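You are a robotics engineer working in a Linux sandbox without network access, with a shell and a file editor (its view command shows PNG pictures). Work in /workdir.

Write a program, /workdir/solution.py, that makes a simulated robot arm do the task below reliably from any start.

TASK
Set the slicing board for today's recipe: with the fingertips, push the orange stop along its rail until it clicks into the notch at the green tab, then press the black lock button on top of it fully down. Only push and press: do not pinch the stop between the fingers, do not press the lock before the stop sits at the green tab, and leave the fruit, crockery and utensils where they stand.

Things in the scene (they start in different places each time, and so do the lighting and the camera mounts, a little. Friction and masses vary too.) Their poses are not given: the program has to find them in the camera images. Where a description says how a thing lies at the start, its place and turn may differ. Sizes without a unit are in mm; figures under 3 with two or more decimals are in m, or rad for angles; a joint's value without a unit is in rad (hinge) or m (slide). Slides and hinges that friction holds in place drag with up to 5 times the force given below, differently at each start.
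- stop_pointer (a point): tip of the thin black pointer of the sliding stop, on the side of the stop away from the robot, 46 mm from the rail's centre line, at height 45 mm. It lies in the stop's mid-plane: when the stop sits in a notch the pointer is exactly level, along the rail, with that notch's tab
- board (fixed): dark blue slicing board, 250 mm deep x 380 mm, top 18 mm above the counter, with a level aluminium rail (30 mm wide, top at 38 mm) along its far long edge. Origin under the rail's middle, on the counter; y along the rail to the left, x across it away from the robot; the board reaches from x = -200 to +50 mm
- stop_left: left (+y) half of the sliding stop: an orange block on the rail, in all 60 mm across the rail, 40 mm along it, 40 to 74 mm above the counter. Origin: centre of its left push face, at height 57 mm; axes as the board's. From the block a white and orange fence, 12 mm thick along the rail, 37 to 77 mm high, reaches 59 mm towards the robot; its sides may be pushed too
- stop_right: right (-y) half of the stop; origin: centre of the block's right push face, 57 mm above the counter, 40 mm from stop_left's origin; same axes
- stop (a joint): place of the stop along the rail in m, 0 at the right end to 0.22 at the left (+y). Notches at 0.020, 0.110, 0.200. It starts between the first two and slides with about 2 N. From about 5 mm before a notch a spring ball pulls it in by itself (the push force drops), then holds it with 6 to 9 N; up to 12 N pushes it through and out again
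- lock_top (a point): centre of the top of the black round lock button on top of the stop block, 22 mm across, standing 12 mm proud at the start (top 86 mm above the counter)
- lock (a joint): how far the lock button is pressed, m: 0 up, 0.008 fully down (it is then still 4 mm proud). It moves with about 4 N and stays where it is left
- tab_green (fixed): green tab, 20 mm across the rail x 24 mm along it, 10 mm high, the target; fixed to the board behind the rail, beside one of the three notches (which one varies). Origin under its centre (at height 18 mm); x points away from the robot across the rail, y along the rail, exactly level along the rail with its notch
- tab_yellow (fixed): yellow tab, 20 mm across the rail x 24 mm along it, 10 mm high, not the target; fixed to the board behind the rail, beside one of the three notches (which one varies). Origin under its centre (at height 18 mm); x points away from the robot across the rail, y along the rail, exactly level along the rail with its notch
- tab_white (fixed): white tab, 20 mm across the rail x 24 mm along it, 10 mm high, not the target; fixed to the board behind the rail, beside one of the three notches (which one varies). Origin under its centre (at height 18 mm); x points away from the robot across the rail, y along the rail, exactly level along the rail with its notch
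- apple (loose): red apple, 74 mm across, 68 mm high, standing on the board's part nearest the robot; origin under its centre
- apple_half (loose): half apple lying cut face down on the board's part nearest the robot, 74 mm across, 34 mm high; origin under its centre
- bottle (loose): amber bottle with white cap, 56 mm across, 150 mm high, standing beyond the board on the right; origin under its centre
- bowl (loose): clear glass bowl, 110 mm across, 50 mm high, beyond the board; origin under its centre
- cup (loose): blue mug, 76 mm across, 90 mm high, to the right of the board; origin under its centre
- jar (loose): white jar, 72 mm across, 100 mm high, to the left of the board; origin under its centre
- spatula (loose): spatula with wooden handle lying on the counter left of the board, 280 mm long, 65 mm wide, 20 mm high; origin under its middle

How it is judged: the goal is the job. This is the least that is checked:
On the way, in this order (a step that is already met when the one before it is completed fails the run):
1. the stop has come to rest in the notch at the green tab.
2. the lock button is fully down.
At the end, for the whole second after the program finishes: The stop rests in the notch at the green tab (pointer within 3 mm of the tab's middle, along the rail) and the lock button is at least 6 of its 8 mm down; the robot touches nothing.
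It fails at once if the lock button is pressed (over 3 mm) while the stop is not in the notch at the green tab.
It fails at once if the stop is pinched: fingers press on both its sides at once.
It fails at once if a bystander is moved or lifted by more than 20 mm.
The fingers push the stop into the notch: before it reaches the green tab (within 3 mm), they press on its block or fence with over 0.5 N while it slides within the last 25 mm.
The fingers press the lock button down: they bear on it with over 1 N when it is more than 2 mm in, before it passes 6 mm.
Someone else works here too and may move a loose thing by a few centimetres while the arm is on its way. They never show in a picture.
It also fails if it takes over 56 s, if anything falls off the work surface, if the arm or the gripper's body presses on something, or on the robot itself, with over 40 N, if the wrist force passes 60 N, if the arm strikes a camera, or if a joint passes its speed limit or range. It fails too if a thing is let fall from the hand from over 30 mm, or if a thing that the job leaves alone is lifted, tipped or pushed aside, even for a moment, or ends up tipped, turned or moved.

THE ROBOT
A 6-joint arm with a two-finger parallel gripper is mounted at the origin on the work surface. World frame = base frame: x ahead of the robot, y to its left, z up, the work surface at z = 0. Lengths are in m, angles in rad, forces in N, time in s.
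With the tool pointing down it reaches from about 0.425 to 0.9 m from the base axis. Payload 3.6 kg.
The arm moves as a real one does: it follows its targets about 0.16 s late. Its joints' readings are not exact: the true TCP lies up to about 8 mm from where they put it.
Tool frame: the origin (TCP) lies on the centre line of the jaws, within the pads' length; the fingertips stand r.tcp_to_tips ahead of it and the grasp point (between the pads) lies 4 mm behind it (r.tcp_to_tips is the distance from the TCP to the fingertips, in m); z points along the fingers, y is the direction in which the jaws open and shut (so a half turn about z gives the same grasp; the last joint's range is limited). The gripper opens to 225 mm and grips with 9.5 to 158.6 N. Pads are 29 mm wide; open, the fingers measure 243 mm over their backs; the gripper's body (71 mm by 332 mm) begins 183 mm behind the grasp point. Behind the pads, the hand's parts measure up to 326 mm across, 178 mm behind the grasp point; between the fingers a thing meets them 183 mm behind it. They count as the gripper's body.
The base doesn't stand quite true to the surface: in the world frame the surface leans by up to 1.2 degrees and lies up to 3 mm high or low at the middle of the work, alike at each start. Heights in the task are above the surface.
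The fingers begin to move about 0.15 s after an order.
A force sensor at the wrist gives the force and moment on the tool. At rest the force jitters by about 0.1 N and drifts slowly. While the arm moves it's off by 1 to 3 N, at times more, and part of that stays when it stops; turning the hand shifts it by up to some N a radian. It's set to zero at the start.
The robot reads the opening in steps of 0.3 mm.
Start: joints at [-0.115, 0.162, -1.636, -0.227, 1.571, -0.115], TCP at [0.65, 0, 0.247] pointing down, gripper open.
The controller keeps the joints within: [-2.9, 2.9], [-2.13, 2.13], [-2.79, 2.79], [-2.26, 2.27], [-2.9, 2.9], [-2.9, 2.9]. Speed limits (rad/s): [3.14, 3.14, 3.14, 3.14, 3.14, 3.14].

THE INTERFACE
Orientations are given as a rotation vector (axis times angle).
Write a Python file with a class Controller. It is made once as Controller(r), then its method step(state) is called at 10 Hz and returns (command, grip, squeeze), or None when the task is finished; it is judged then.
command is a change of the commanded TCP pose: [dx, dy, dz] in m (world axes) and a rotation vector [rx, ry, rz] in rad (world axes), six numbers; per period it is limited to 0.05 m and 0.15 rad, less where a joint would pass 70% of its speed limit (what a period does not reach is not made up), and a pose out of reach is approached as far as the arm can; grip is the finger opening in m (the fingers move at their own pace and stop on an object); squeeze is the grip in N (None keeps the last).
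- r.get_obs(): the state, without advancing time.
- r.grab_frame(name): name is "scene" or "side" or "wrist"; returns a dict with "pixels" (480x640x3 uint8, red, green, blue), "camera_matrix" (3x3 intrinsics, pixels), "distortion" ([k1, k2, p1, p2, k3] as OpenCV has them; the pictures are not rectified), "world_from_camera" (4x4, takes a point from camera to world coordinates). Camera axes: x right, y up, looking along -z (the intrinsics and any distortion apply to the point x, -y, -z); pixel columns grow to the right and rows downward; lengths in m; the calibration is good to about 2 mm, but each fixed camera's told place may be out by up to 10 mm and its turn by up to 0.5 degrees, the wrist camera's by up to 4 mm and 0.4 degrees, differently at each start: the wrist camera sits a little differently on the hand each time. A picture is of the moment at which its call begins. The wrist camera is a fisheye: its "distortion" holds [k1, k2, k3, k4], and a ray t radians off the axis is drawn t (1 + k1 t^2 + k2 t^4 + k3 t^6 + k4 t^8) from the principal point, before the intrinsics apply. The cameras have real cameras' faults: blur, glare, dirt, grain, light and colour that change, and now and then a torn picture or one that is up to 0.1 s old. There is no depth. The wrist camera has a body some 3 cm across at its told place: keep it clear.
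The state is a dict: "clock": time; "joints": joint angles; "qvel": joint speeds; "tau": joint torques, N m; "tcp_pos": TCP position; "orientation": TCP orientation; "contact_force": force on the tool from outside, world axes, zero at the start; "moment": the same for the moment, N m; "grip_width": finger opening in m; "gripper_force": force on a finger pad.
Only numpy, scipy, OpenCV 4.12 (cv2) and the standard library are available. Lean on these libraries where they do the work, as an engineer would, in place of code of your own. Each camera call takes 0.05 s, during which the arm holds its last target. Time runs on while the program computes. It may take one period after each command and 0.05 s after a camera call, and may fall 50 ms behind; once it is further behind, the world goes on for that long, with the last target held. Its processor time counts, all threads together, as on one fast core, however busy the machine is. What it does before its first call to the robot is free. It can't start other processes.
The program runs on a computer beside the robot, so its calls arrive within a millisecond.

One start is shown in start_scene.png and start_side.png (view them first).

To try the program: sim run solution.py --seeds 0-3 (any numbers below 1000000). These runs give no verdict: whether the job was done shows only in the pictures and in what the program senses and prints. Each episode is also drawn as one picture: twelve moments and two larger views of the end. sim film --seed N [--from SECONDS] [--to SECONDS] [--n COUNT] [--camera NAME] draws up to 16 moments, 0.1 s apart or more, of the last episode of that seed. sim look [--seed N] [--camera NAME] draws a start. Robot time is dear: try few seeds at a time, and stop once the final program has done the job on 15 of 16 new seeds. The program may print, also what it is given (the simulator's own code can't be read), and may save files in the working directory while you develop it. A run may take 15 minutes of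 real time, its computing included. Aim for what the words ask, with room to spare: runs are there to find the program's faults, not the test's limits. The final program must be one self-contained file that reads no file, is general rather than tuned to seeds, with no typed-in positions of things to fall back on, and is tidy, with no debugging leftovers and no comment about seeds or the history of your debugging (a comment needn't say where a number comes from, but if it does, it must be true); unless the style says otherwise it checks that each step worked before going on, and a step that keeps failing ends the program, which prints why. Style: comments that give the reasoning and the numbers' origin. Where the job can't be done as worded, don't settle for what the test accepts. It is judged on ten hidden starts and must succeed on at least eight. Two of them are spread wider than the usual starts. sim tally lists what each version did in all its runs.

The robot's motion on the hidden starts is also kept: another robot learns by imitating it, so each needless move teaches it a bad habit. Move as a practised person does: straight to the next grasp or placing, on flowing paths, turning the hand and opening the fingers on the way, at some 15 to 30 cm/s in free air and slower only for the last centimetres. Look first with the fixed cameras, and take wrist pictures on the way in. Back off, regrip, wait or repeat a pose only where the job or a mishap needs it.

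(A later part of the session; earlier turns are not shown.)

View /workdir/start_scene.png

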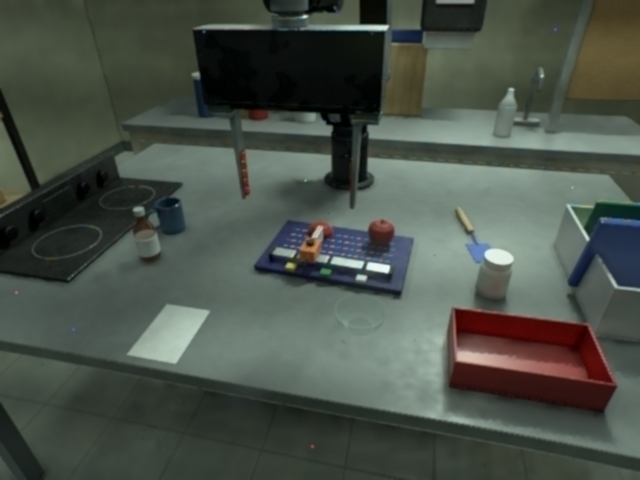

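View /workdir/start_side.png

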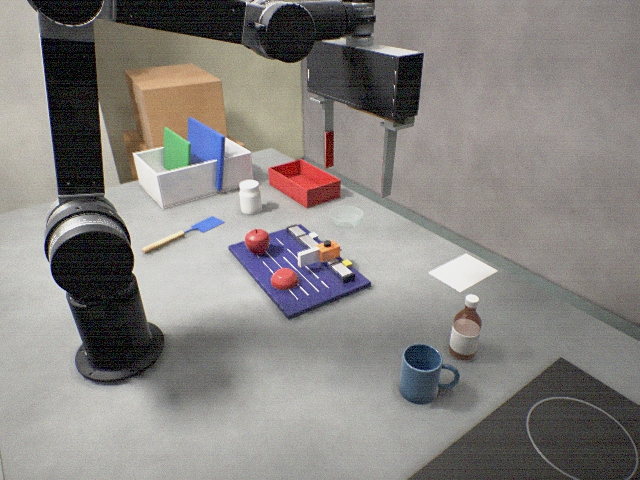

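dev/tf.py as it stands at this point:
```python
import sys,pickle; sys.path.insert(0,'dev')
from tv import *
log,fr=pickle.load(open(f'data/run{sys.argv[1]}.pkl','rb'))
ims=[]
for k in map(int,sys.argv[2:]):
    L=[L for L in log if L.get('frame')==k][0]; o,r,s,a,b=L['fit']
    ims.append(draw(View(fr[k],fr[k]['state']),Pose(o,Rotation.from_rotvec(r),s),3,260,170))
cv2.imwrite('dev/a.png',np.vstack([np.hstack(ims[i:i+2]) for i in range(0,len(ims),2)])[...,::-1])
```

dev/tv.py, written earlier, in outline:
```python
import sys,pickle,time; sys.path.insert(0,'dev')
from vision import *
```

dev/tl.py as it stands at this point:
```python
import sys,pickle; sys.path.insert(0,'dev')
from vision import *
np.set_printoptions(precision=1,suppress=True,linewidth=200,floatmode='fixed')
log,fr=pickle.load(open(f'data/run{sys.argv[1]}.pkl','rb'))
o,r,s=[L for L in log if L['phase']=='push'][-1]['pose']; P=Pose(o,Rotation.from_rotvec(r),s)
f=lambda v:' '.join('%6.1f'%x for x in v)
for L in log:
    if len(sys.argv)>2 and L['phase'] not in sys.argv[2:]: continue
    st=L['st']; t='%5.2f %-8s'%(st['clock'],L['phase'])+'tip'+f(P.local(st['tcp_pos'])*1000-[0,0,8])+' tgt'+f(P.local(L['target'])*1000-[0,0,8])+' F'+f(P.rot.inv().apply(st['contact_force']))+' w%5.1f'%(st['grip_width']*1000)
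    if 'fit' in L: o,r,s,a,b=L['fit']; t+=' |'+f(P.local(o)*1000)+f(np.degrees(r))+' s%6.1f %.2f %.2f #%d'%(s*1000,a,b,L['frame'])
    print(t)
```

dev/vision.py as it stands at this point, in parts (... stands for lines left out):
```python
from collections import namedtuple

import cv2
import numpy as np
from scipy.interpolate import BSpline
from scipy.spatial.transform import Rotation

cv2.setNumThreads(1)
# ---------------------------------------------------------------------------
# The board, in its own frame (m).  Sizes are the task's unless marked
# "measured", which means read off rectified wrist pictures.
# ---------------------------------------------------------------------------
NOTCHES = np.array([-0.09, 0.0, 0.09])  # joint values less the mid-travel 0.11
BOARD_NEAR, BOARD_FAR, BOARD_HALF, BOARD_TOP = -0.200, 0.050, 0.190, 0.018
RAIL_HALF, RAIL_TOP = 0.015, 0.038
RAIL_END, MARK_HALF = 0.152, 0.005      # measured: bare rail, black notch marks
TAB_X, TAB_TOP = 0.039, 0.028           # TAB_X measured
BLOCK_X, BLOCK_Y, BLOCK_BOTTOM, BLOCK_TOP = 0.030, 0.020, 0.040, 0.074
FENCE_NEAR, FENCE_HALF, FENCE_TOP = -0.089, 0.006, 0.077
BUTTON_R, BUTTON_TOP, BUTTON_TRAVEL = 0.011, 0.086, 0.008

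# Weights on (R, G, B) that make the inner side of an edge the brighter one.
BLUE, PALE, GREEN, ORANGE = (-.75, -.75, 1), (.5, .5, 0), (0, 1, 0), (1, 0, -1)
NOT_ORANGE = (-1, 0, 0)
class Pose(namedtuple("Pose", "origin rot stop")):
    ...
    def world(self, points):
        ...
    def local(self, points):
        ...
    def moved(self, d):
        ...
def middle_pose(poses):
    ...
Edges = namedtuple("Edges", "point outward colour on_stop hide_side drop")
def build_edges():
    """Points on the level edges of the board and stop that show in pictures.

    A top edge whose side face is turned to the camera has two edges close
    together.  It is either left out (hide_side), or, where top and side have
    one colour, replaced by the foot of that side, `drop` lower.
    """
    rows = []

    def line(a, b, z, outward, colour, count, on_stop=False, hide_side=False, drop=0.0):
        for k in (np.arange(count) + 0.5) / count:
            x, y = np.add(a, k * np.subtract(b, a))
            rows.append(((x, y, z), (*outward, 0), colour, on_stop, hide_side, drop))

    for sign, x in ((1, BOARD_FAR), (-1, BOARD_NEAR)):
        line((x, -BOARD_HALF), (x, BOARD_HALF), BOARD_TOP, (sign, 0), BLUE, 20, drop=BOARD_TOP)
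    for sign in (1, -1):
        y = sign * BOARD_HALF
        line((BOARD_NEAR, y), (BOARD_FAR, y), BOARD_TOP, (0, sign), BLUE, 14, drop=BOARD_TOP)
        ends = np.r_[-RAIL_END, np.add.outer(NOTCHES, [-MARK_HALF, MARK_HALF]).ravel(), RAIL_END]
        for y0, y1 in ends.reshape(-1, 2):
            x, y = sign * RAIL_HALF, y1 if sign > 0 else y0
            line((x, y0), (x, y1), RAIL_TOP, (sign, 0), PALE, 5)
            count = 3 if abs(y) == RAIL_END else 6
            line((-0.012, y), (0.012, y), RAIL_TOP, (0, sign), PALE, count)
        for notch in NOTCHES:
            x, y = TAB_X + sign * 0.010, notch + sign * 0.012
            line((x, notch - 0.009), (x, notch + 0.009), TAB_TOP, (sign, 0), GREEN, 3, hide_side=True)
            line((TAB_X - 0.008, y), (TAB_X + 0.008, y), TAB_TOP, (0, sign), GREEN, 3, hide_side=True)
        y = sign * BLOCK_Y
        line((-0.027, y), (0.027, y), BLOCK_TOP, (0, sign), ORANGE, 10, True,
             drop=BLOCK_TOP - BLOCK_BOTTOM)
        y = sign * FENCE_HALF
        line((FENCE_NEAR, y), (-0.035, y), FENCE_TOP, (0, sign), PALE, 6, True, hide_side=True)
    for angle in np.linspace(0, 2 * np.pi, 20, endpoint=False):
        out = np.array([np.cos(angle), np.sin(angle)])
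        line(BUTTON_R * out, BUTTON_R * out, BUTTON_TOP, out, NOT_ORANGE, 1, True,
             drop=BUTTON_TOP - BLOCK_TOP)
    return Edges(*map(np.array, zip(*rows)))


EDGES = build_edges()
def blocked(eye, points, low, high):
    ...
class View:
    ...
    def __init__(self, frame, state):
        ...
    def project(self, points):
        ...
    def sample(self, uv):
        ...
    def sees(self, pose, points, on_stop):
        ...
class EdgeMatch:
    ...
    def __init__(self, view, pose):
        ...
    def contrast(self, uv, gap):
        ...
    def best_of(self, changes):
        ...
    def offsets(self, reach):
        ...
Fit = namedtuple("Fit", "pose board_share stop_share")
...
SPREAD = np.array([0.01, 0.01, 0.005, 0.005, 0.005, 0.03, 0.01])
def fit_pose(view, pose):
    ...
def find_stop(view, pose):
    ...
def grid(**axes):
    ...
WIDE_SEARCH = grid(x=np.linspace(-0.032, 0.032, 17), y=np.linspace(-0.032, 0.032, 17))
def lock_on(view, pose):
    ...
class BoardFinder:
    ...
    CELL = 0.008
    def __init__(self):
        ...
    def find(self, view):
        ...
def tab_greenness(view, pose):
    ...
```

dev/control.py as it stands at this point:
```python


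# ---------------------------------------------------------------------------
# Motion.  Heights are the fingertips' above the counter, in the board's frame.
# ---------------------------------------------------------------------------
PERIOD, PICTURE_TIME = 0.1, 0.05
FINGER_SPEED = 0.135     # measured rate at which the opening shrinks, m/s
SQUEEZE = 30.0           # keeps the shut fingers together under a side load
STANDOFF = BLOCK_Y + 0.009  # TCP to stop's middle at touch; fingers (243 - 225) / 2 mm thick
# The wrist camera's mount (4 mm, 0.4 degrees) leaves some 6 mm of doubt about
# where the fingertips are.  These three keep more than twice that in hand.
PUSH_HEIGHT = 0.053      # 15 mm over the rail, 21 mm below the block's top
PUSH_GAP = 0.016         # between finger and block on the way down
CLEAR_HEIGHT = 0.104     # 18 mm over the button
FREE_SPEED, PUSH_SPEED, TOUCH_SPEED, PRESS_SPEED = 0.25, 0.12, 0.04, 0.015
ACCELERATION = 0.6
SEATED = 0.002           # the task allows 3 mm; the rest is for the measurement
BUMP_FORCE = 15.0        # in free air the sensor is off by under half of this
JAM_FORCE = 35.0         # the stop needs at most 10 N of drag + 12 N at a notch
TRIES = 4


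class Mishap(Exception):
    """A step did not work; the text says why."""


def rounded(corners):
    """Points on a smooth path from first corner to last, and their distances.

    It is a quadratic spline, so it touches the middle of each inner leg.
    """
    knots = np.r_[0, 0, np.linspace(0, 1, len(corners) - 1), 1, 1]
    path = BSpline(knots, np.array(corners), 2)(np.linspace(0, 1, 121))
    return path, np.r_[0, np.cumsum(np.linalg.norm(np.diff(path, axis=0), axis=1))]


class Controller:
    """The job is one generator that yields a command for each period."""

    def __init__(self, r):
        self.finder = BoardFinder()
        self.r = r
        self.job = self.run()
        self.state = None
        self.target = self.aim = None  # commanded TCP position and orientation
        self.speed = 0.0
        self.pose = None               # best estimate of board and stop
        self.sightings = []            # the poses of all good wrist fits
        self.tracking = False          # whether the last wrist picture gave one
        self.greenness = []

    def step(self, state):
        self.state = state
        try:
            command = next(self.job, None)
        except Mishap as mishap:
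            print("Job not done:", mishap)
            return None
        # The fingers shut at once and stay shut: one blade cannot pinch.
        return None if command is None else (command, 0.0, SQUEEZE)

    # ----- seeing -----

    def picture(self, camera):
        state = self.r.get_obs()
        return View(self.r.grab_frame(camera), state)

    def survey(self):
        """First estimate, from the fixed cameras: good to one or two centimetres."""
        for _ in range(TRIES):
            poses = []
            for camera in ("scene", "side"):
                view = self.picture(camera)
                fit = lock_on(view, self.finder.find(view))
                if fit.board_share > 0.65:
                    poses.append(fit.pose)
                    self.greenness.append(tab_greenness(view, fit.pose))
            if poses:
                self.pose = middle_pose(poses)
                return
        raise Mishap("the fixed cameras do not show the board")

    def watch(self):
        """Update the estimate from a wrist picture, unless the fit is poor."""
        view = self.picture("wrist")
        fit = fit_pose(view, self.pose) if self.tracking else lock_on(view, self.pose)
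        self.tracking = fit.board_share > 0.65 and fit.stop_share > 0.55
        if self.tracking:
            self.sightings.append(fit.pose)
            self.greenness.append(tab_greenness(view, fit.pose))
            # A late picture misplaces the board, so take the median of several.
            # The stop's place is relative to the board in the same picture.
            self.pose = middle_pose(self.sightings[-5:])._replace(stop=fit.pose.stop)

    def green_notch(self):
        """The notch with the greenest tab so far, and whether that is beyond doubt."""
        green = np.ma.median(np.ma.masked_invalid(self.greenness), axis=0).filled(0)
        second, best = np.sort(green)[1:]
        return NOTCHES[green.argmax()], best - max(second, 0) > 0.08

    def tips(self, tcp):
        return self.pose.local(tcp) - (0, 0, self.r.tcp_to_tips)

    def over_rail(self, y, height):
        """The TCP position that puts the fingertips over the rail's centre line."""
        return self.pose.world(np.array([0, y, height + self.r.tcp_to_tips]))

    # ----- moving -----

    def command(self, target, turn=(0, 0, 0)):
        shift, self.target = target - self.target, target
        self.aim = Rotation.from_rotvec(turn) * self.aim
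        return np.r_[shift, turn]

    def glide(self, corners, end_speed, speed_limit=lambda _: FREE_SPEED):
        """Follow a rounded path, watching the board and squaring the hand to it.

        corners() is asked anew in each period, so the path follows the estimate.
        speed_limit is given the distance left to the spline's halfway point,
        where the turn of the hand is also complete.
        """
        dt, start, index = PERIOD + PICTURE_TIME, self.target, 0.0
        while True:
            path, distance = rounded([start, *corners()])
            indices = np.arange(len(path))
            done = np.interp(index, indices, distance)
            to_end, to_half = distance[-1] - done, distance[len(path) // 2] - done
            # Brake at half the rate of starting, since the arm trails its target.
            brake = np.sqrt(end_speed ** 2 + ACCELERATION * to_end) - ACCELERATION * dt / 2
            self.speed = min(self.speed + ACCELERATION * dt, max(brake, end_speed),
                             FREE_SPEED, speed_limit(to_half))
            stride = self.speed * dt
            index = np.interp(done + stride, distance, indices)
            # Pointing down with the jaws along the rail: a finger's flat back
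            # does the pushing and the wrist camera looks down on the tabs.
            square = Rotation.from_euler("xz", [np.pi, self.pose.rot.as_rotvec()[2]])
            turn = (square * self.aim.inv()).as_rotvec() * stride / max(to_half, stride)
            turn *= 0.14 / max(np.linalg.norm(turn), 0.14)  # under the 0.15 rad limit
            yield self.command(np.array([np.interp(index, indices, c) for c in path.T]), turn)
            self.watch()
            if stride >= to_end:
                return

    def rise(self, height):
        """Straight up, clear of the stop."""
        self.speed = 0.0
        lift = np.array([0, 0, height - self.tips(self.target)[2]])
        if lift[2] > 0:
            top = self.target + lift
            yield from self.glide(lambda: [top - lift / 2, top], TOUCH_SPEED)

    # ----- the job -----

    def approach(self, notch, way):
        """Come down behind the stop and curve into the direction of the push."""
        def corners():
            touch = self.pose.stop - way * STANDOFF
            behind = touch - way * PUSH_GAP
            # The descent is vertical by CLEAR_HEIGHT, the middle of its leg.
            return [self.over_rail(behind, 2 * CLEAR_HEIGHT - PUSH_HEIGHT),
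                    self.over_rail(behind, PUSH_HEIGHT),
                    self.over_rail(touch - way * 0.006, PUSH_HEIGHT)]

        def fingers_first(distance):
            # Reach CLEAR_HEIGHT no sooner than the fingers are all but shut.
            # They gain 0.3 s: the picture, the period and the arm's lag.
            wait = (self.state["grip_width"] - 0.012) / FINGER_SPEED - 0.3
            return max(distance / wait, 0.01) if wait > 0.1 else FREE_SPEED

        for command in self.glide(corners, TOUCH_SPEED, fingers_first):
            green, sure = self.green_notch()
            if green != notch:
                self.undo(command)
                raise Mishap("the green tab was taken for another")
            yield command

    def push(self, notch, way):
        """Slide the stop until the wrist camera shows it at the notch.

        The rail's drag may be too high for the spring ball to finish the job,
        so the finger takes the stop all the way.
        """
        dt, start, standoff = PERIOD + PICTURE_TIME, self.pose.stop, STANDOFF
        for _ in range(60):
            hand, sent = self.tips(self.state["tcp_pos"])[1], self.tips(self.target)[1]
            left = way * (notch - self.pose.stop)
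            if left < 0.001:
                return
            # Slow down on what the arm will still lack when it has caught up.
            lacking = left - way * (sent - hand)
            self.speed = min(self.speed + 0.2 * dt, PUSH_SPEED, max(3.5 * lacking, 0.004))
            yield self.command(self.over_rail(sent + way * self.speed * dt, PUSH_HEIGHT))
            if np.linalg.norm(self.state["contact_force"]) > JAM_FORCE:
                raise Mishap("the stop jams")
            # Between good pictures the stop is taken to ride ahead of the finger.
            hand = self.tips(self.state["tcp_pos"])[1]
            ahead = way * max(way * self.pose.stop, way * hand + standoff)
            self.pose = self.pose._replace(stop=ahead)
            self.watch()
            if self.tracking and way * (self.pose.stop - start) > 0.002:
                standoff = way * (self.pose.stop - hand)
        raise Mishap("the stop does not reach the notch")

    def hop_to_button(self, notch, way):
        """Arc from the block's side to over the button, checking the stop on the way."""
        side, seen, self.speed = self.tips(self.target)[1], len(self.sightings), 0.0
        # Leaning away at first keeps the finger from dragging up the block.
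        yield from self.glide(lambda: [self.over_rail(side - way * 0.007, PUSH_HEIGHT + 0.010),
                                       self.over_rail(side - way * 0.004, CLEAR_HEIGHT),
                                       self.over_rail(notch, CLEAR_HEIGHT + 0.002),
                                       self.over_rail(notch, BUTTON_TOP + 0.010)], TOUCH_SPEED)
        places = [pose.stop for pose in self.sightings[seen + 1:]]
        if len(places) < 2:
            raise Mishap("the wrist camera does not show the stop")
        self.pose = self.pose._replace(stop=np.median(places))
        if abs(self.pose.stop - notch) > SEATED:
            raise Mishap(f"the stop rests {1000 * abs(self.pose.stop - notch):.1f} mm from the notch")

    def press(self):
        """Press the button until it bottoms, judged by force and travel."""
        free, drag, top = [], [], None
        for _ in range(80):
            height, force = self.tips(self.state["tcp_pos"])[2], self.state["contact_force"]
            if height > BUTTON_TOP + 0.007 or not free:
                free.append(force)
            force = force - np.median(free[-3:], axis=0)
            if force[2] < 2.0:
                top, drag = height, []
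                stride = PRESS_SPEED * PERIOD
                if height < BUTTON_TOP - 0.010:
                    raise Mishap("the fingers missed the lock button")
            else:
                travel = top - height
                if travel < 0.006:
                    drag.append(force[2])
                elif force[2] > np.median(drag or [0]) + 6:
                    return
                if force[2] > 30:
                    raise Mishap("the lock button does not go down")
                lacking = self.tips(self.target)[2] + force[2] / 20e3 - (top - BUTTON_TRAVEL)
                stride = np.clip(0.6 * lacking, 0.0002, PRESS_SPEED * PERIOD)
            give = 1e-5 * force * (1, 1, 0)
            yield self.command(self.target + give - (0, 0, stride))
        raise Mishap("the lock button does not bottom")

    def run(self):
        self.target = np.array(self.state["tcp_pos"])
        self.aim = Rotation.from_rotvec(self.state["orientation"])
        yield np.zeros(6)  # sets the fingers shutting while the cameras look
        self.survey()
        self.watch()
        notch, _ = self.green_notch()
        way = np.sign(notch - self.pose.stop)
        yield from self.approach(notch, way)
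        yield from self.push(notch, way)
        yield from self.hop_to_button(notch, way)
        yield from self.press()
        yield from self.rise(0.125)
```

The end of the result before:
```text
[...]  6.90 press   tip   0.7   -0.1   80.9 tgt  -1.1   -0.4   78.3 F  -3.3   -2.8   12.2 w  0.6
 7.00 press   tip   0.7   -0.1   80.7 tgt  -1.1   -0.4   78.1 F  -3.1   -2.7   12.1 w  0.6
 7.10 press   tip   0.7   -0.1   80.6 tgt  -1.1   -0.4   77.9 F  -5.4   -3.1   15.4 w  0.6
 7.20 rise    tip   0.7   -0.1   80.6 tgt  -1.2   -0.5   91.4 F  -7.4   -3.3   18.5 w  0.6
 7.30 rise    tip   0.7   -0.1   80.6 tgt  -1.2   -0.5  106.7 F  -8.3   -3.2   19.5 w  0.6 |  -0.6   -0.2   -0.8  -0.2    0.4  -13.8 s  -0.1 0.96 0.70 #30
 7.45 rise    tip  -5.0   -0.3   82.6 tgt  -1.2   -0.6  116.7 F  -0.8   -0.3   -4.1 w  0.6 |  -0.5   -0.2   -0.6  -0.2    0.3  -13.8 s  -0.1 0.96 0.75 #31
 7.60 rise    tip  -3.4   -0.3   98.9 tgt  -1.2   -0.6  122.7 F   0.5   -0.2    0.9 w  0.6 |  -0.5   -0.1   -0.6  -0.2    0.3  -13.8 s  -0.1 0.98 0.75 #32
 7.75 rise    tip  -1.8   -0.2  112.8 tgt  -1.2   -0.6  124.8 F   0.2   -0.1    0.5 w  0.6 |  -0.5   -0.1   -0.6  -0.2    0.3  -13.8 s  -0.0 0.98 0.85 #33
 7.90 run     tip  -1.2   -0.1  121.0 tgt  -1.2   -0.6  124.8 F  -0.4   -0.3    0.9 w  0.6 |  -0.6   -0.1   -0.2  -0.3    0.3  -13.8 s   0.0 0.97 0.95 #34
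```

```bash
cd /workdir; cat > dev/res.py <<'E'
import sys,pickle; sys.path.insert(0,'dev')
import vision
from vision import *
from collections import defaultdict
np.set_printoptions(precision=2,suppress=True,linewidth=200)
def group(k):
    p,o,c=EDGES.point[k],EDGES.outward[k],tuple(EDGES.colour[k])
    n={BLUE:'board',PALE:'rail',GREEN:'tab',ORANGE:'block',NOT_ORANGE:'button'}[c]
    if n=='rail' and EDGES.on_stop[k]: n='fence'
    if n=='button': return (n,round(o[0]),round(o[1]),0)
    return (n,int(o[0]),int(o[1]),round(1000*p[1]) if o[1] else 0)
R=defaultdict(lambda:defaultdict(list))
runs=list(map(int,sys.argv[1:]))
for run in runs:
    log,fr=pickle.load(open(f'data/run{run}.pkl','rb'))
    Ls=[L for L in log if 'fit' in L and L['phase'] in('push','over','hop_to_b')]
    o,r,s=Ls[0]['fit'][:3]; P=Pose(o,Rotation.from_rotvec(r),s); zs=[]
    for L in Ls:
        v=View(fr[L['frame']],fr[L['frame']]['state'])
        P=fit_pose(v,P._replace(stop=L['fit'][2],origin=L['fit'][0])).pose
        m=EdgeMatch(v,P); off,f=m.offsets(3)
        pts=EDGES.point + np.outer(EDGES.on_stop, (0, P.stop, 0)); ss=np.sum((P.local(v.eye) - pts) * EDGES.outward, axis=1) > 0; pts[:,2]-=ss*EDGES.drop
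        idx=np.nonzero(v.sees(P,pts,EDGES.on_stop)&~(ss&EDGES.hide_side))[0]
        sc=np.einsum('ni,nij,nj->n',m.normal,m.motion[:,:,:3],EDGES.outward[idx])
        for k,a,b,c in zip(idx,off,f,sc):
            if b: R[group(k)+(bool(ss[k]),)][run].append(1000*a/c)
        zs.append([(P.origin[2]-L['fit'][0][2])*1000,*np.degrees(P.rot.as_rotvec()[:2]),P.stop*1000])
    print(run,np.median(zs[-5:],axis=0))
for g in sorted(R): print('%-34s'%(g,),' '.join('%6.2f'%np.median(R[g][r]) if len(R[g][r])>4 else '     -' for r in runs))
E
python3 dev/res.py 0 1 2 3; python3 dev/tf.py 2 16 22 31 33
```

View /workdir/dev/a.png

```text
0 [  0.04  -0.51   1.43 -90.92]
1 [  0.17  -0.07   1.49 -90.16]
2 [-0.    0.33  0.67 91.07]
3 [ 0.19  0.03  0.7  -0.15]
('block', 0, -1, -20, False)        -0.02   0.00      -      -
('block', 0, -1, -20, True)             -      -  -1.44  -0.89
('block', 0, 1, 20, False)           0.09  -0.16   0.02   0.08
('block', 0, 1, 20, True)           -0.45  -0.18      -      -
('board', 0, -1, -190, False)        0.14  -0.17  -0.16  -0.01
('board', 0, 1, 190, False)         -0.19  -1.03  -0.21  -1.78
('board', 1, 0, 0, True)            -0.65  -0.50  -0.32  -0.48
('button', -1, -1, 0, False)         0.03  -0.24      -      -
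('button', -1, 0, 0, False)          0.07  -0.04  -0.33  -0.25
('button', -1, 1, 0, False)         -0.21  -0.07  -0.32  -0.18
('button', 0, -1, 0, False)         -0.05  -0.13      -      -
('button', 0, -1, 0, True)          -1.96      -  -0.52  -2.05
('button', 0, 1, 0, False)          -0.54  -0.22  -0.35  -0.45
('button', 0, 1, 0, True)           -0.07   0.35      -      -
('button', 1, -1, 0, True)          -2.28  -0.25  -0.53   2.15
('button', 1, 0, 0, True)           -0.54  -0.57  -0.63  -0.65
('button', 1, 1, 0, True)            1.83   0.42  -0.71  -0.75
('fence', 0, -1, -6, False)          0.02   0.24      -      -
('fence', 0, 1, 6, False)               -      -   0.49   0.29
('rail', -1, 0, 0, False)           -0.41   0.01  -0.13  -0.37
('rail', 0, -1, -152, False)        -0.19  -0.28  -0.36  -0.95
('rail', 0, -1, -85, False)             -   0.82   0.28   0.16
('rail', 0, -1, 5, False)               -      -  -1.09      -
('rail', 0, -1, 5, True)            -0.52   0.09  -0.08  -0.29
('rail', 0, -1, 95, True)           -1.43  -0.97  -1.17  -1.11
('rail', 0, 1, -95, True)           -1.47  -1.23  -1.24  -0.83
('rail', 0, 1, -5, False)           -0.99  -0.77  -1.05      -
('rail', 0, 1, -5, True)                -      -  -0.17      -
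('rail', 0, 1, 85, False)            0.13   0.81   0.65   0.22
('rail', 0, 1, 152, False)          -0.48  -0.10  -0.19  -0.66
('rail', 1, 0, 0, True)              0.06   0.59   0.33   0.17
('tab', -1, 0, 0, False)            -0.08   0.19   0.07   0.22
('tab', 0, -1, -102, False)          1.62   1.21   0.84   0.54
('tab', 0, -1, -12, False)              -   0.40  -0.48      -
('tab', 0, 1, -78, False)           -0.83      -  -1.10  -0.86
('tab', 0, 1, 12, False)            -0.43  -0.05   0.26   0.28
('tab', 0, 1, 102, False)            1.02   1.30   1.56   0.63
```

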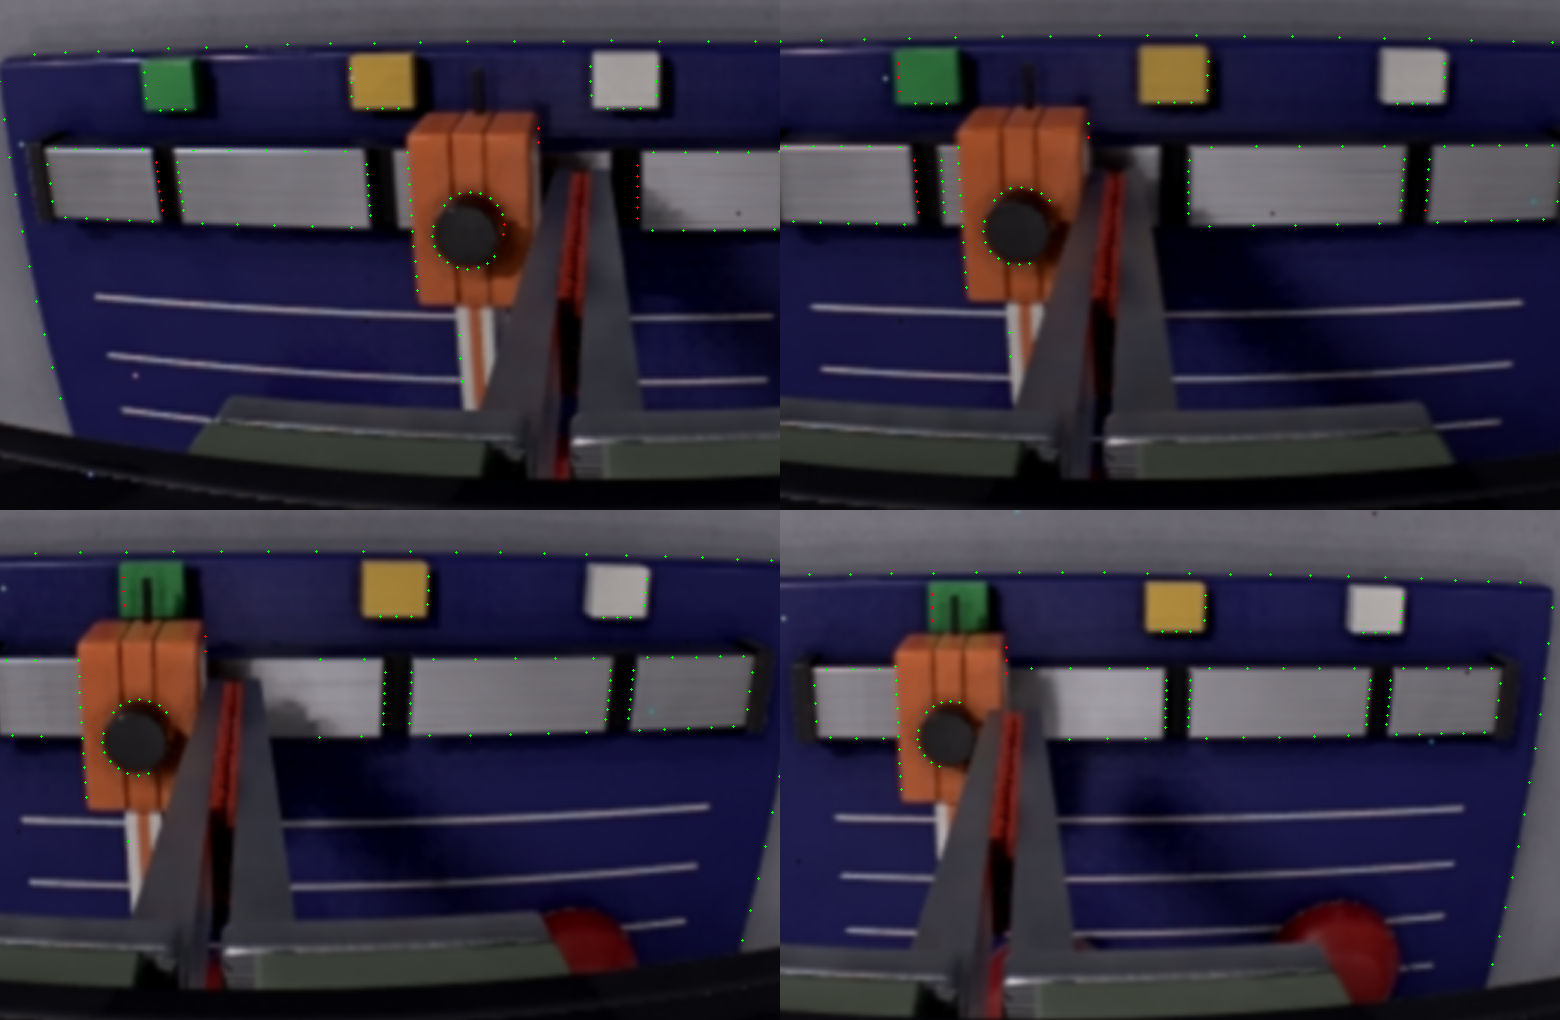

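```bash
cd /workdir; python3 - <<'E'
s=open('dev/vision.py').read()
s=s.replace("RAIL_END, MARK_HALF = 0.152, 0.005      # measured: bare rail, black notch marks","BEVEL = 0.002                           # measured: the rounded outline shows inset\nRAIL_END, MARK_HALF = 0.150, 0.0054     # measured: bare rail, black notch marks")
s=s.replace("((1, BOARD_FAR), (-1, BOARD_NEAR))","((1, BOARD_FAR - BEVEL), (-1, BOARD_NEAR + BEVEL))").replace("y = sign * BOARD_HALF","y = sign * (BOARD_HALF - BEVEL)")
s=s.replace("""ORANGE, 10, True,
             drop=BLOCK_TOP - BLOCK_BOTTOM)""","ORANGE, 10, True, hide_side=True)")
open('dev/vision.py','w').write(s)
E
python3 dev/res.py 0 1 2 3
```

```text
0 [  3.74  -0.18   0.59 -89.25]
1 [  3.34  -0.18   0.43 -88.87]
2 [ 3.95  0.06 -0.37 89.09]
3 [ 2.65 -0.44 -0.46 -0.81]
('block', 0, -1, -20, False)        -0.06  -0.08      -      -
('block', 0, 1, 20, False)          -0.32  -0.44   0.05   0.15
('board', 0, -1, -188, False)        0.17   0.01   0.08   0.52
('board', 0, 1, 188, False)          0.14  -0.37   0.05  -0.09
('board', 1, 0, 0, True)             0.12   0.11   0.24   0.25
('button', -1, -1, 0, False)        -0.20  -0.53      -      -
('button', -1, 0, 0, False)         -0.39  -0.53  -0.96  -1.04
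('button', -1, 1, 0, False)         -0.69  -0.53  -0.62  -0.59
('button', 0, -1, 0, False)         -0.10  -0.19      -      -
('button', 0, -1, 0, True)          -1.79  -0.52  -0.75      -
('button', 0, 1, 0, False)              -  -0.52  -0.28  -0.39
('button', 0, 1, 0, True)           -0.51   0.00      -      -
('button', 1, -1, 0, True)          -2.30  -0.09  -0.55   0.92
('button', 1, 0, 0, True)           -0.50  -0.48  -0.33  -0.26
('button', 1, 1, 0, True)            1.69   0.30  -0.41  -0.39
('fence', 0, -1, -6, False)          0.22   0.31      -      -
('fence', 0, 1, 6, False)               -      -   0.71   0.58
('rail', -1, 0, 0, False)           -0.31   0.20   0.04  -0.15
('rail', 0, -1, -150, False)        -0.11  -0.03  -0.04  -0.13
('rail', 0, -1, -85, False)             -   0.23   0.02   0.07
('rail', 0, -1, 5, False)               -      -  -0.07      -
('rail', 0, -1, 5, True)            -0.47   0.32   0.16   0.10
('rail', 0, -1, 95, True)           -0.23   0.17   0.18  -0.01
('rail', 0, 1, -95, True)            0.18   0.20  -0.03   0.19
('rail', 0, 1, -5, False)           -0.11  -0.04      -      -
('rail', 0, 1, -5, True)                -      -  -0.22      -
('rail', 0, 1, 85, False)           -0.12   0.64   0.24  -0.03
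('rail', 0, 1, 150, False)          -0.05   0.58  -0.08   0.51
('rail', 1, 0, 0, True)             -0.25   0.17  -0.01  -0.10
('tab', -1, 0, 0, False)             0.52   0.85   0.76   0.80
('tab', 0, -1, -102, False)          0.15   0.01  -0.31  -0.25
('tab', 0, -1, -12, False)              -   0.14  -0.27      -
('tab', 0, 1, -78, False)            0.08      -  -0.01  -0.03
('tab', 0, 1, 12, False)            -0.28  -0.08   0.14  -0.08
('tab', 0, 1, 102, False)           -0.16   0.17   0.06  -0.35
```

```bash
cd /workdir; python3 - <<'E'
s=open('dev/vision.py').read()
s=s.replace("TAB_X, TAB_TOP = 0.039","TAB_X, TAB_TOP = 0.038")
s=s.replace("from collections import namedtuple\n",'''"""Push the slicing board's stop into the notch at the green tab, then lock it.

The fixed cameras find the board.  From then on a model of its edges is fitted
to every wrist picture, which gives the board's pose as the arm itself sees it
(so the arm's own errors cancel) and the stop's place along the rail.  The shut
fingers come down behind the stop, push it until the pictures show it at the
notch, hop on to the lock button and press until the force shows it has bottomed.
"""
from collections import namedtuple
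''')
open('dev/vision.py','w').write(s)

s=open('dev/control.py').read()
s=s.replace("PUSH_HEIGHT = 0.053      # 15 mm over the rail, 21 mm below the block's top","PUSH_HEIGHT = 0.055      # 17 mm over the rail, 19 mm below the block's top")
s=s.replace('''        for command in self.glide(corners, TOUCH_SPEED, fingers_first):
            green, sure = self.green_notch()
            if green != notch:
                self.undo(command)
                raise Mishap("the green tab was taken for another")
            yield command
''','''        for command in self.glide(corners, TOUCH_SPEED, fingers_first):
            yield command
            self.limit_force(BUMP_FORCE, "the fingers bumped into something")
            green, sure = self.green_notch()
            if green != notch:
                raise Mishap("the green tab was mistaken")
            if self.tips(self.target)[2] < CLEAR_HEIGHT and not (sure and self.sightings):
                raise Mishap("the wrist camera does not show the stop and the green tab")
''')
s=s.replace('''            if np.linalg.norm(self.state["contact_force"]) > JAM_FORCE:
                raise Mishap("the stop jams")
''','''            self.limit_force(JAM_FORCE, "the stop jams")
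''')
s=s.replace('''    def glide(self''','''    def limit_force(self, most, complaint):
        if np.linalg.norm(self.state["contact_force"]) > most:
            raise Mishap(complaint)

    def glide(self''')
s=s.replace("[self.over_rail(side - way * 0.007, PUSH_HEIGHT + 0.010),","[self.over_rail(side - way * 0.010, PUSH_HEIGHT + 0.003),").replace("side - way * 0.004, CLEAR","side - way * 0.005, CLEAR")
a=s.index("    def press(self)")
s=s[:a]+'''    def press(self):
        """Press the button until it bottoms, as judged by travel and force.

        The arm is stiff (measured: some 20 N/mm) and reacts late, so the fingers
        slow to a creep for the end of the travel, counted from the first touch.
        """
        full_stride = PRESS_SPEED * PERIOD
        idle, drags, strides, top = [], [], [full_stride] * 2, BUTTON_TOP
        for _ in range(60):
            height, force = self.tips(self.state["tcp_pos"])[2], self.state["contact_force"]
            # The sensor's zero is what it read just before a touch was possible.
            if height > BUTTON_TOP + 0.007 or not idle:
                idle.append(force)
            force = force - np.median(idle[-3:], axis=0)
            if force[2] < TOUCH_FORCE:
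                if height < BUTTON_TOP - 0.010:
                    raise Mishap("the fingers missed the lock button")
                # The touch comes somewhere in the next stride; guess it early.
                top, drags, stride = height - 0.3 * full_stride, [], full_stride
            else:
                travel = top - height
                if travel < BUTTON_TRAVEL - 0.0015:
                    drags.append(force[2])
                elif drags and force[2] > np.median(drags) + BOTTOM_FORCE:
                    return
                if force[2] > PRESS_LIMIT:
                    raise Mishap("the lock button does not go down")
                # The last two strides are still on their way to the arm.
                lacking = BUTTON_TRAVEL - travel - sum(strides[-2:])
                stride = np.clip(0.7 * lacking, CREEP_SPEED * PERIOD, full_stride)
            strides.append(stride)
            # Giving way sideways, 0.01 mm per N, eases the friction on the button.
            yield self.command(self.target + 1e-5 * force * (1, 1, 0) - (0, 0, stride))
        raise Mishap("the lock button does not bottom")

    def set_stop(self):
        """Bring the stop into the green notch; ends with the fingers over the button."""
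        notch, _ = self.green_notch()
        way = np.sign(notch - self.pose.stop)
        yield from self.approach(notch, way)
        yield from self.push(notch, way)
        yield from self.hop_to_button(notch, way)

    def persist(self, action, safe_height):
        """Do an action; after a mishap lift clear and try again, but not for ever."""
        for attempt in range(1, TRIES + 1):
            try:
                return (yield from action())
            except Mishap as mishap:
                print(f"Try {attempt}: {mishap}")
                yield from self.rise(safe_height)
                if attempt == TRIES:
                    raise

    def run(self):
        self.target = np.array(self.state["tcp_pos"])
        self.aim = Rotation.from_rotvec(self.state["orientation"])
        yield np.zeros(6)  # sets the fingers shutting while the cameras look
        self.survey()
        self.watch()
        yield from self.persist(self.set_stop, LEAVE_HEIGHT)
        yield from self.persist(self.press, CLEAR_HEIGHT)
        yield from self.rise(LEAVE_HEIGHT)
        notch, _ = self.green_notch()
        error = abs(np.median([pose.stop for pose in self.sightings[-3:]]) - notch)
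        if error > ALLOWED:
            raise Mishap(f"the stop is locked {1000 * error:.1f} mm from the notch")
        print(f"Done: stop {1000 * error:.1f} mm from the green tab's middle, lock down.")
'''
s=s.replace("FREE_SPEED, PUSH_SPEED, TOUCH_SPEED, PRESS_SPEED = 0.25, 0.12, 0.04, 0.015\n","LEAVE_HEIGHT = 0.130\nFREE_SPEED, PUSH_SPEED, TOUCH_SPEED = 0.25, 0.12, 0.04\nPRESS_SPEED, CREEP_SPEED = 0.015, 0.0035\n")
s=s.replace("SEATED = 0.002           # the task allows 3 mm; the rest is for the measurement","ALLOWED, SEATED = 0.003, 0.002  # the task's 3 mm, less 1 mm for the measurement")
s=s.replace("TRIES = 4\n","""TOUCH_FORCE = 2.0        # half the button's least drag
BOTTOM_FORCE = 4.0       # a rise this far over the button's drag is its end stop
PRESS_LIMIT = 30.0       # the button drags with at most 5 x 4 N
TRIES = 3
""")
s=s.replace("max(3.5 * lacking, 0.004)","max(3.5 * lacking, 0.005)")
open('dev/control.py','w').write(s)
E
cat > dev/sum.py <<'E'
import sys,pickle; sys.path.insert(0,'dev')
from tv import *
ims=[]
for run in sys.argv[1:]:
    log,fr=pickle.load(open(f'data/run{run}.pkl','rb'))
    ph=lambda n:[L for L in log if L['phase']==n]
    pr=ph('press'); 
    if not pr: print(run,'NO PRESS'); continue
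    o,r,s=pr[0]['pose']; P=Pose(o,Rotation.from_rotvec(r),s); tip=lambda L:P.local(L['st']['tcp_pos'])*1000-[0,0,8]
    F=lambda L:L['st']['contact_force']
    base=np.median([F(L)[2] for L in pr[:4]])
    k=[i for i,L in enumerate(pr) if F(L)[2]-base>2.5][0]; bot=min(tip(L)[2] for L in pr+ph('rise')[:2])
    fits=np.array([L['fit'][2:] for L in log if 'fit' in L]); pu=ph('push')
    hs=[L['fit'][2]*1000 for L in ph('hop_to_b') if 'fit' in L]
    print(run,'o',o*1000,'yaw %.0f'%np.degrees(r[2]),'s0 %.0f hop %.1f (%.1f..%.1f) end %.1f'%(fits[0,0]*1000,s*1000,min(hs[1:]),max(hs[1:]),fits[-1,0]*1000),'pushF %.1f'%max(abs(P.rot.inv().apply(F(L))[1]) for L in pu),'zmin %.1f'%min(tip(L)[2] for L in pu),
      'travel %.1f-%.1f bot %.1f drag %.1f'%(tip(pr[k])[2]-bot,tip(pr[k-1])[2]-bot,bot,F(pr[k+1])[2]-base),'T',[round(ph(n)[0]['st']['clock'],2) for n in('push','hop_to_b','press','rise')],'share %.2f %.2f bad %d'%(fits[:,1].min(),np.percentile(fits[:,2],10),((fits[:,1]<=.65)|(fits[:,2]<=.55)).sum()))
    L=[L for L in log if 'fit' in L][-1]; o,r,s=L['fit'][:3]; Q=Pose(o,Rotation.from_rotvec(r),s); f=fr[L['frame']]; v=View(f,f['state'])
    c=v.project(Q.world(np.array([[0.02,s,0.05]])))[0]; sc=5
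    M=np.array([[sc,0,-sc*(c[0]-35)],[0,sc,-sc*(c[1]-35)]],float)
    im=cv2.warpAffine(f['pixels'],M,(350,400),flags=cv2.INTER_CUBIC); im=(255*(im/255.)**.7).astype(np.uint8); cv2.putText(im,run,(5,25),0,.8,(255,255,0),2); ims.append(im)
while len(ims)%4: ims.append(ims[0]*0)
cv2.imwrite('dev/a.png',np.vstack([np.hstack(ims[i:i+4]) for i in range(0,len(ims),4)])[...,::-1])
E
cat dev/vision.py dev/control.py dev/log.py > dev/t.py; sim run dev/t.py --seeds 5-8 | grep -v picture; python3 dev/sum.py 4 5 6 7; python3 dev/tl.py 4 push hop_to_b press rise
```

View /workdir/dev/a.png

```text
seed 5: ran (8.35 s)
  peaks (forces smoothed over 0.04 s; joint_speed as a share of its limit): {'wrist_N': 22.23, 'joint_speed': 0.19}
  printed:
    Done: stop 0.1 mm from the green tab's middle, lock down.
    saved run 4
seed 6: ran (8.7 s)
  peaks (forces smoothed over 0.04 s; joint_speed as a share of its limit): {'wrist_N': 28.99, 'joint_speed': 0.21}
  printed:
    Done: stop 0.0 mm from the green tab's middle, lock down.
    saved run 6
seed 7: ran (9.1 s)
  peaks (forces smoothed over 0.04 s; joint_speed as a share of its limit): {'wrist_N': 23.07, 'joint_speed': 0.19}
  printed:
    Done: stop 0.1 mm from the green tab's middle, lock down.
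    saved run 7
seed 8: ran (8.4 s)
  peaks (forces smoothed over 0.04 s; joint_speed as a share of its limit): {'wrist_N': 22.69, 'joint_speed': 0.17}
  printed:
    Done: stop 0.1 mm from the green tab's middle, lock down.
    saved run 5
4 run
4 o [571.873 155.098  -6.46 ] yaw -7 s0 -46 hop -0.7 (-0.9..-0.6) end 0.1 pushF 7.7 zmin 53.8 travel 8.0-9.4 bot 79.0 drag 12.0 T [2.15, 3.35, 4.25, 6.3] share 0.87 0.61 bad 3
5 o [581.974 122.569  -3.829] yaw 10 s0 -41 hop -0.6 (-0.7..-0.6) end -0.1 pushF 10.5 zmin 55.6 travel 7.3-8.4 bot 76.8 drag 12.3 T [2.15, 3.5, 4.4, 6.35] share 0.95 0.66 bad 1
6 o [522.358  64.624  -1.667] yaw -4 s0 -57 hop -0.7 (-0.8..-0.6) end 0.0 pushF 10.5 zmin 53.1 travel 7.7-9.0 bot 74.7 drag 12.2 T [2.15, 3.5, 4.4, 6.65] share 0.97 0.67 bad 3
7 o [561.616  19.253  -3.232] yaw -9 s0 -40 hop 89.7 (89.5..89.8) end 90.0 pushF 8.3 zmin 53.1 travel 7.5-8.8 bot 76.5 drag 11.0 T [2.15, 4.1, 5.0, 7.05] share 0.97 0.73 bad 1
 2.15 push    tip   1.1  -84.4   61.6 tgt   0.2  -69.8   55.8 F  -0.1   -0.3   -0.2 w  0.6 |   0.4    0.2    0.6  -0.3    0.2   -7.1 s -46.0 1.00 0.82 #15
 2.30 push    tip   0.6  -80.3   57.6 tgt   0.3  -54.8   55.6 F   0.8   -2.1    0.9 w  0.6 |   0.4    0.2    0.4  -0.3    0.1   -7.1 s -46.0 1.00 0.85 #16
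 2.45 push    tip  -2.7  -71.8   54.2 tgt   0.3  -39.4   55.6 F   1.9   -7.7    3.2 w  0.6 |   0.2    0.2    0.2  -0.3    0.2   -7.1 s -46.3 1.00 0.87 #17
 2.60 push    tip  -2.6  -58.3   53.7 tgt   0.3  -33.4   55.5 F  -4.0   -7.1    2.7 w  0.6 |   0.1    0.0    0.2  -0.3    0.2   -7.1 s -30.3 1.00 0.88 #18
 2.75 push    tip  -1.9  -43.7   53.8 tgt   0.2  -30.4   55.3 F  -3.8   -4.5   -1.8 w  0.6 |   0.1    0.0    0.2  -0.3    0.2   -7.1 s -16.0 1.00 0.85 #19
 2.90 push    tip  -1.6  -35.8   54.0 tgt   0.1  -29.0   55.2 F  -3.0   -4.3   -1.4 w  0.6 |   0.0   -0.0   -0.0  -0.3    0.3   -7.2 s  -7.9 1.00 0.92 #20
 3.05 push    tip  -1.1  -31.8   54.3 tgt   0.1  -28.3   55.2 F  -1.4   -2.5   -1.3 w  0.6 |  -0.0   -0.0   -0.1  -0.2    0.2   -7.2 s  -4.0 1.00 0.92 #21
 3.20 push    tip   0.0  -29.8   55.3 tgt  -0.0  -27.5   55.0 F  -0.3   -1.3    0.1 w  0.6 |  -0.0   -0.0   -0.1  -0.2    0.2   -7.2 s  -1.9 0.95 0.96 #22
 3.35 hop_to_btip   0.6  -28.8   55.7 tgt  -0.0  -35.0   65.4 F  -0.4   -1.3    0.2 w  0.6 |  -0.0    0.0   -0.1  -0.2    0.2   -7.2 s  -0.9 0.96 1.00 #23
 3.50 hop_to_btip   0.4  -28.5   55.7 tgt  -0.0  -33.3   89.8 F   3.6   -4.3    2.7 w  0.6 |  -0.1   -0.0   -0.1  -0.2    0.2   -7.2 s  -0.7 0.99 1.00 #24
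 3.65 hop_to_btip  -2.3  -31.5   61.5 tgt  -0.1  -21.9  103.8 F  -0.2   -0.6   -4.4 w  0.6 |  -0.1    0.1   -0.2  -0.2    0.3   -7.2 s  -0.6 0.99 0.90 #25
 3.80 hop_to_btip  -0.7  -31.5   82.9 tgt  -0.1   -8.9  104.6 F   1.0   -3.8    0.8 w  0.6 |  -0.2    0.2    0.1  -0.2    0.3   -7.2 s  -0.7 1.00 0.86 #26
 3.95 hop_to_btip   0.2  -24.0   98.2 tgt  -0.1   -1.7  101.1 F  -0.0   -1.8    2.3 w  0.6 |  -0.2    0.3    0.5  -0.2    0.2   -7.2 s  -0.9 1.00 0.95 #27
 4.10 hop_to_btip   0.3  -11.9  103.6 tgt  -0.2    0.0   96.1 F  -0.1   -0.0    0.4 w  0.6 |  -0.2    0.2    0.4  -0.2    0.2   -7.2 s  -0.7 0.99 0.65 #28
 4.25 press   tip  -0.9   -3.9  103.4 tgt  -0.2    0.0   94.6 F  -1.3    0.4    0.4 w  0.6 |  -0.3    0.1    0.1  -0.2    0.2   -7.2 s  -0.2 1.00 0.50 #29
 4.40 press   tip   1.6   -0.2  100.5 tgt  -0.1    0.1   93.1 F   0.7    0.3    0.4 w  0.6
 4.50 press   tip   3.2    0.7   99.5 tgt  -0.1    0.1   91.6 F   0.7    0.1    1.4 w  0.6
 4.60 press   tip   2.7    0.6   97.0 tgt  -0.1    0.1   90.1 F   0.3   -0.0    0.3 w  0.6
 4.70 press   tip   1.6    0.3   94.2 tgt  -0.1    0.1   88.6 F   0.0   -0.2    0.3 w  0.6
 4.80 press   tip   1.0    0.2   92.0 tgt  -0.1    0.1   87.1 F  -0.1   -0.0   -0.2 w  0.6
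 4.90 press   tip   0.6    0.1   90.2 tgt  -0.1    0.1   85.6 F   0.0    0.2    0.1 w  0.6
 5.00 press   tip   0.4    0.1   88.5 tgt  -0.1    0.1   84.1 F  -0.1    0.1    0.3 w  0.6
 5.10 press   tip   0.5    0.1   87.0 tgt  -0.2    0.1   82.6 F  -7.2   -1.9   13.2 w  0.6
 5.20 press   tip   0.5    0.1   85.8 tgt  -0.3    0.1   81.1 F  -7.6   -3.2   12.4 w  0.6
 5.30 press   tip   0.5    0.1   84.4 tgt  -0.3    0.0   80.1 F  -6.9   -3.6   12.0 w  0.6
 5.40 press   tip   0.5    0.1   83.0 tgt  -0.4   -0.0   79.7 F  -6.6   -3.9   11.7 w  0.6
 5.50 press   tip   0.5    0.1   81.9 tgt  -0.5   -0.0   79.3 F  -5.9   -4.1   12.0 w  0.6
 5.60 press   tip   0.5    0.1   81.3 tgt  -0.5   -0.1   79.0 F  -5.4   -4.3   11.8 w  0.6
 5.70 press   tip   0.5    0.1   80.9 tgt  -0.6   -0.1   78.6 F  -5.2   -4.5   11.8 w  0.6
 5.80 press   tip   0.5    0.1   80.5 tgt  -0.6   -0.2   78.3 F  -4.9   -4.4   12.2 w  0.6
 5.90 press   tip   0.5    0.1   80.2 tgt  -0.7   -0.2   77.9 F  -4.7   -4.5   12.1 w  0.6
 6.00 press   tip   0.5    0.1   79.9 tgt  -0.7   -0.3   77.6 F  -4.5   -4.5   12.2 w  0.6
 6.10 press   tip   0.5    0.1   79.6 tgt  -0.8   -0.3   77.2 F  -4.3   -4.2   12.2 w  0.6
 6.20 press   tip   0.5    0.1   79.3 tgt  -0.8   -0.3   76.9 F  -4.1   -4.5   12.0 w  0.6
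 6.30 rise    tip   0.5    0.1   79.1 tgt  -0.9   -0.4   90.4 F  -7.1   -5.4   17.4 w  0.6
 6.40 rise    tip   0.5    0.1   79.1 tgt  -0.9   -0.5  107.5 F  -9.1   -5.4   19.8 w  0.6 |  -0.3   -0.1   -0.1  -0.1    0.3   -7.2 s   0.2 1.00 0.70 #30
 6.55 rise    tip  -4.8   -1.3   82.2 tgt  -1.0   -0.5  119.2 F  -0.7   -0.8   -4.2 w  0.6 |  -0.3   -0.1   -0.2  -0.2    0.2   -7.2 s   0.0 0.99 0.80 #31
 6.70 rise    tip  -3.5   -1.0   99.0 tgt  -1.0   -0.6  126.0 F   0.2    0.4    0.5 w  0.6 |  -0.3    0.1   -0.2  -0.1    0.2   -7.2 s   0.1 1.00 0.75 #32
 6.85 rise    tip  -2.6   -0.8  113.1 tgt  -1.0   -0.6  130.1 F   0.6    0.4   -0.1 w  0.6 |  -0.3    0.2    0.0  -0.1    0.1   -7.2 s   0.2 0.98 1.00 #33
```

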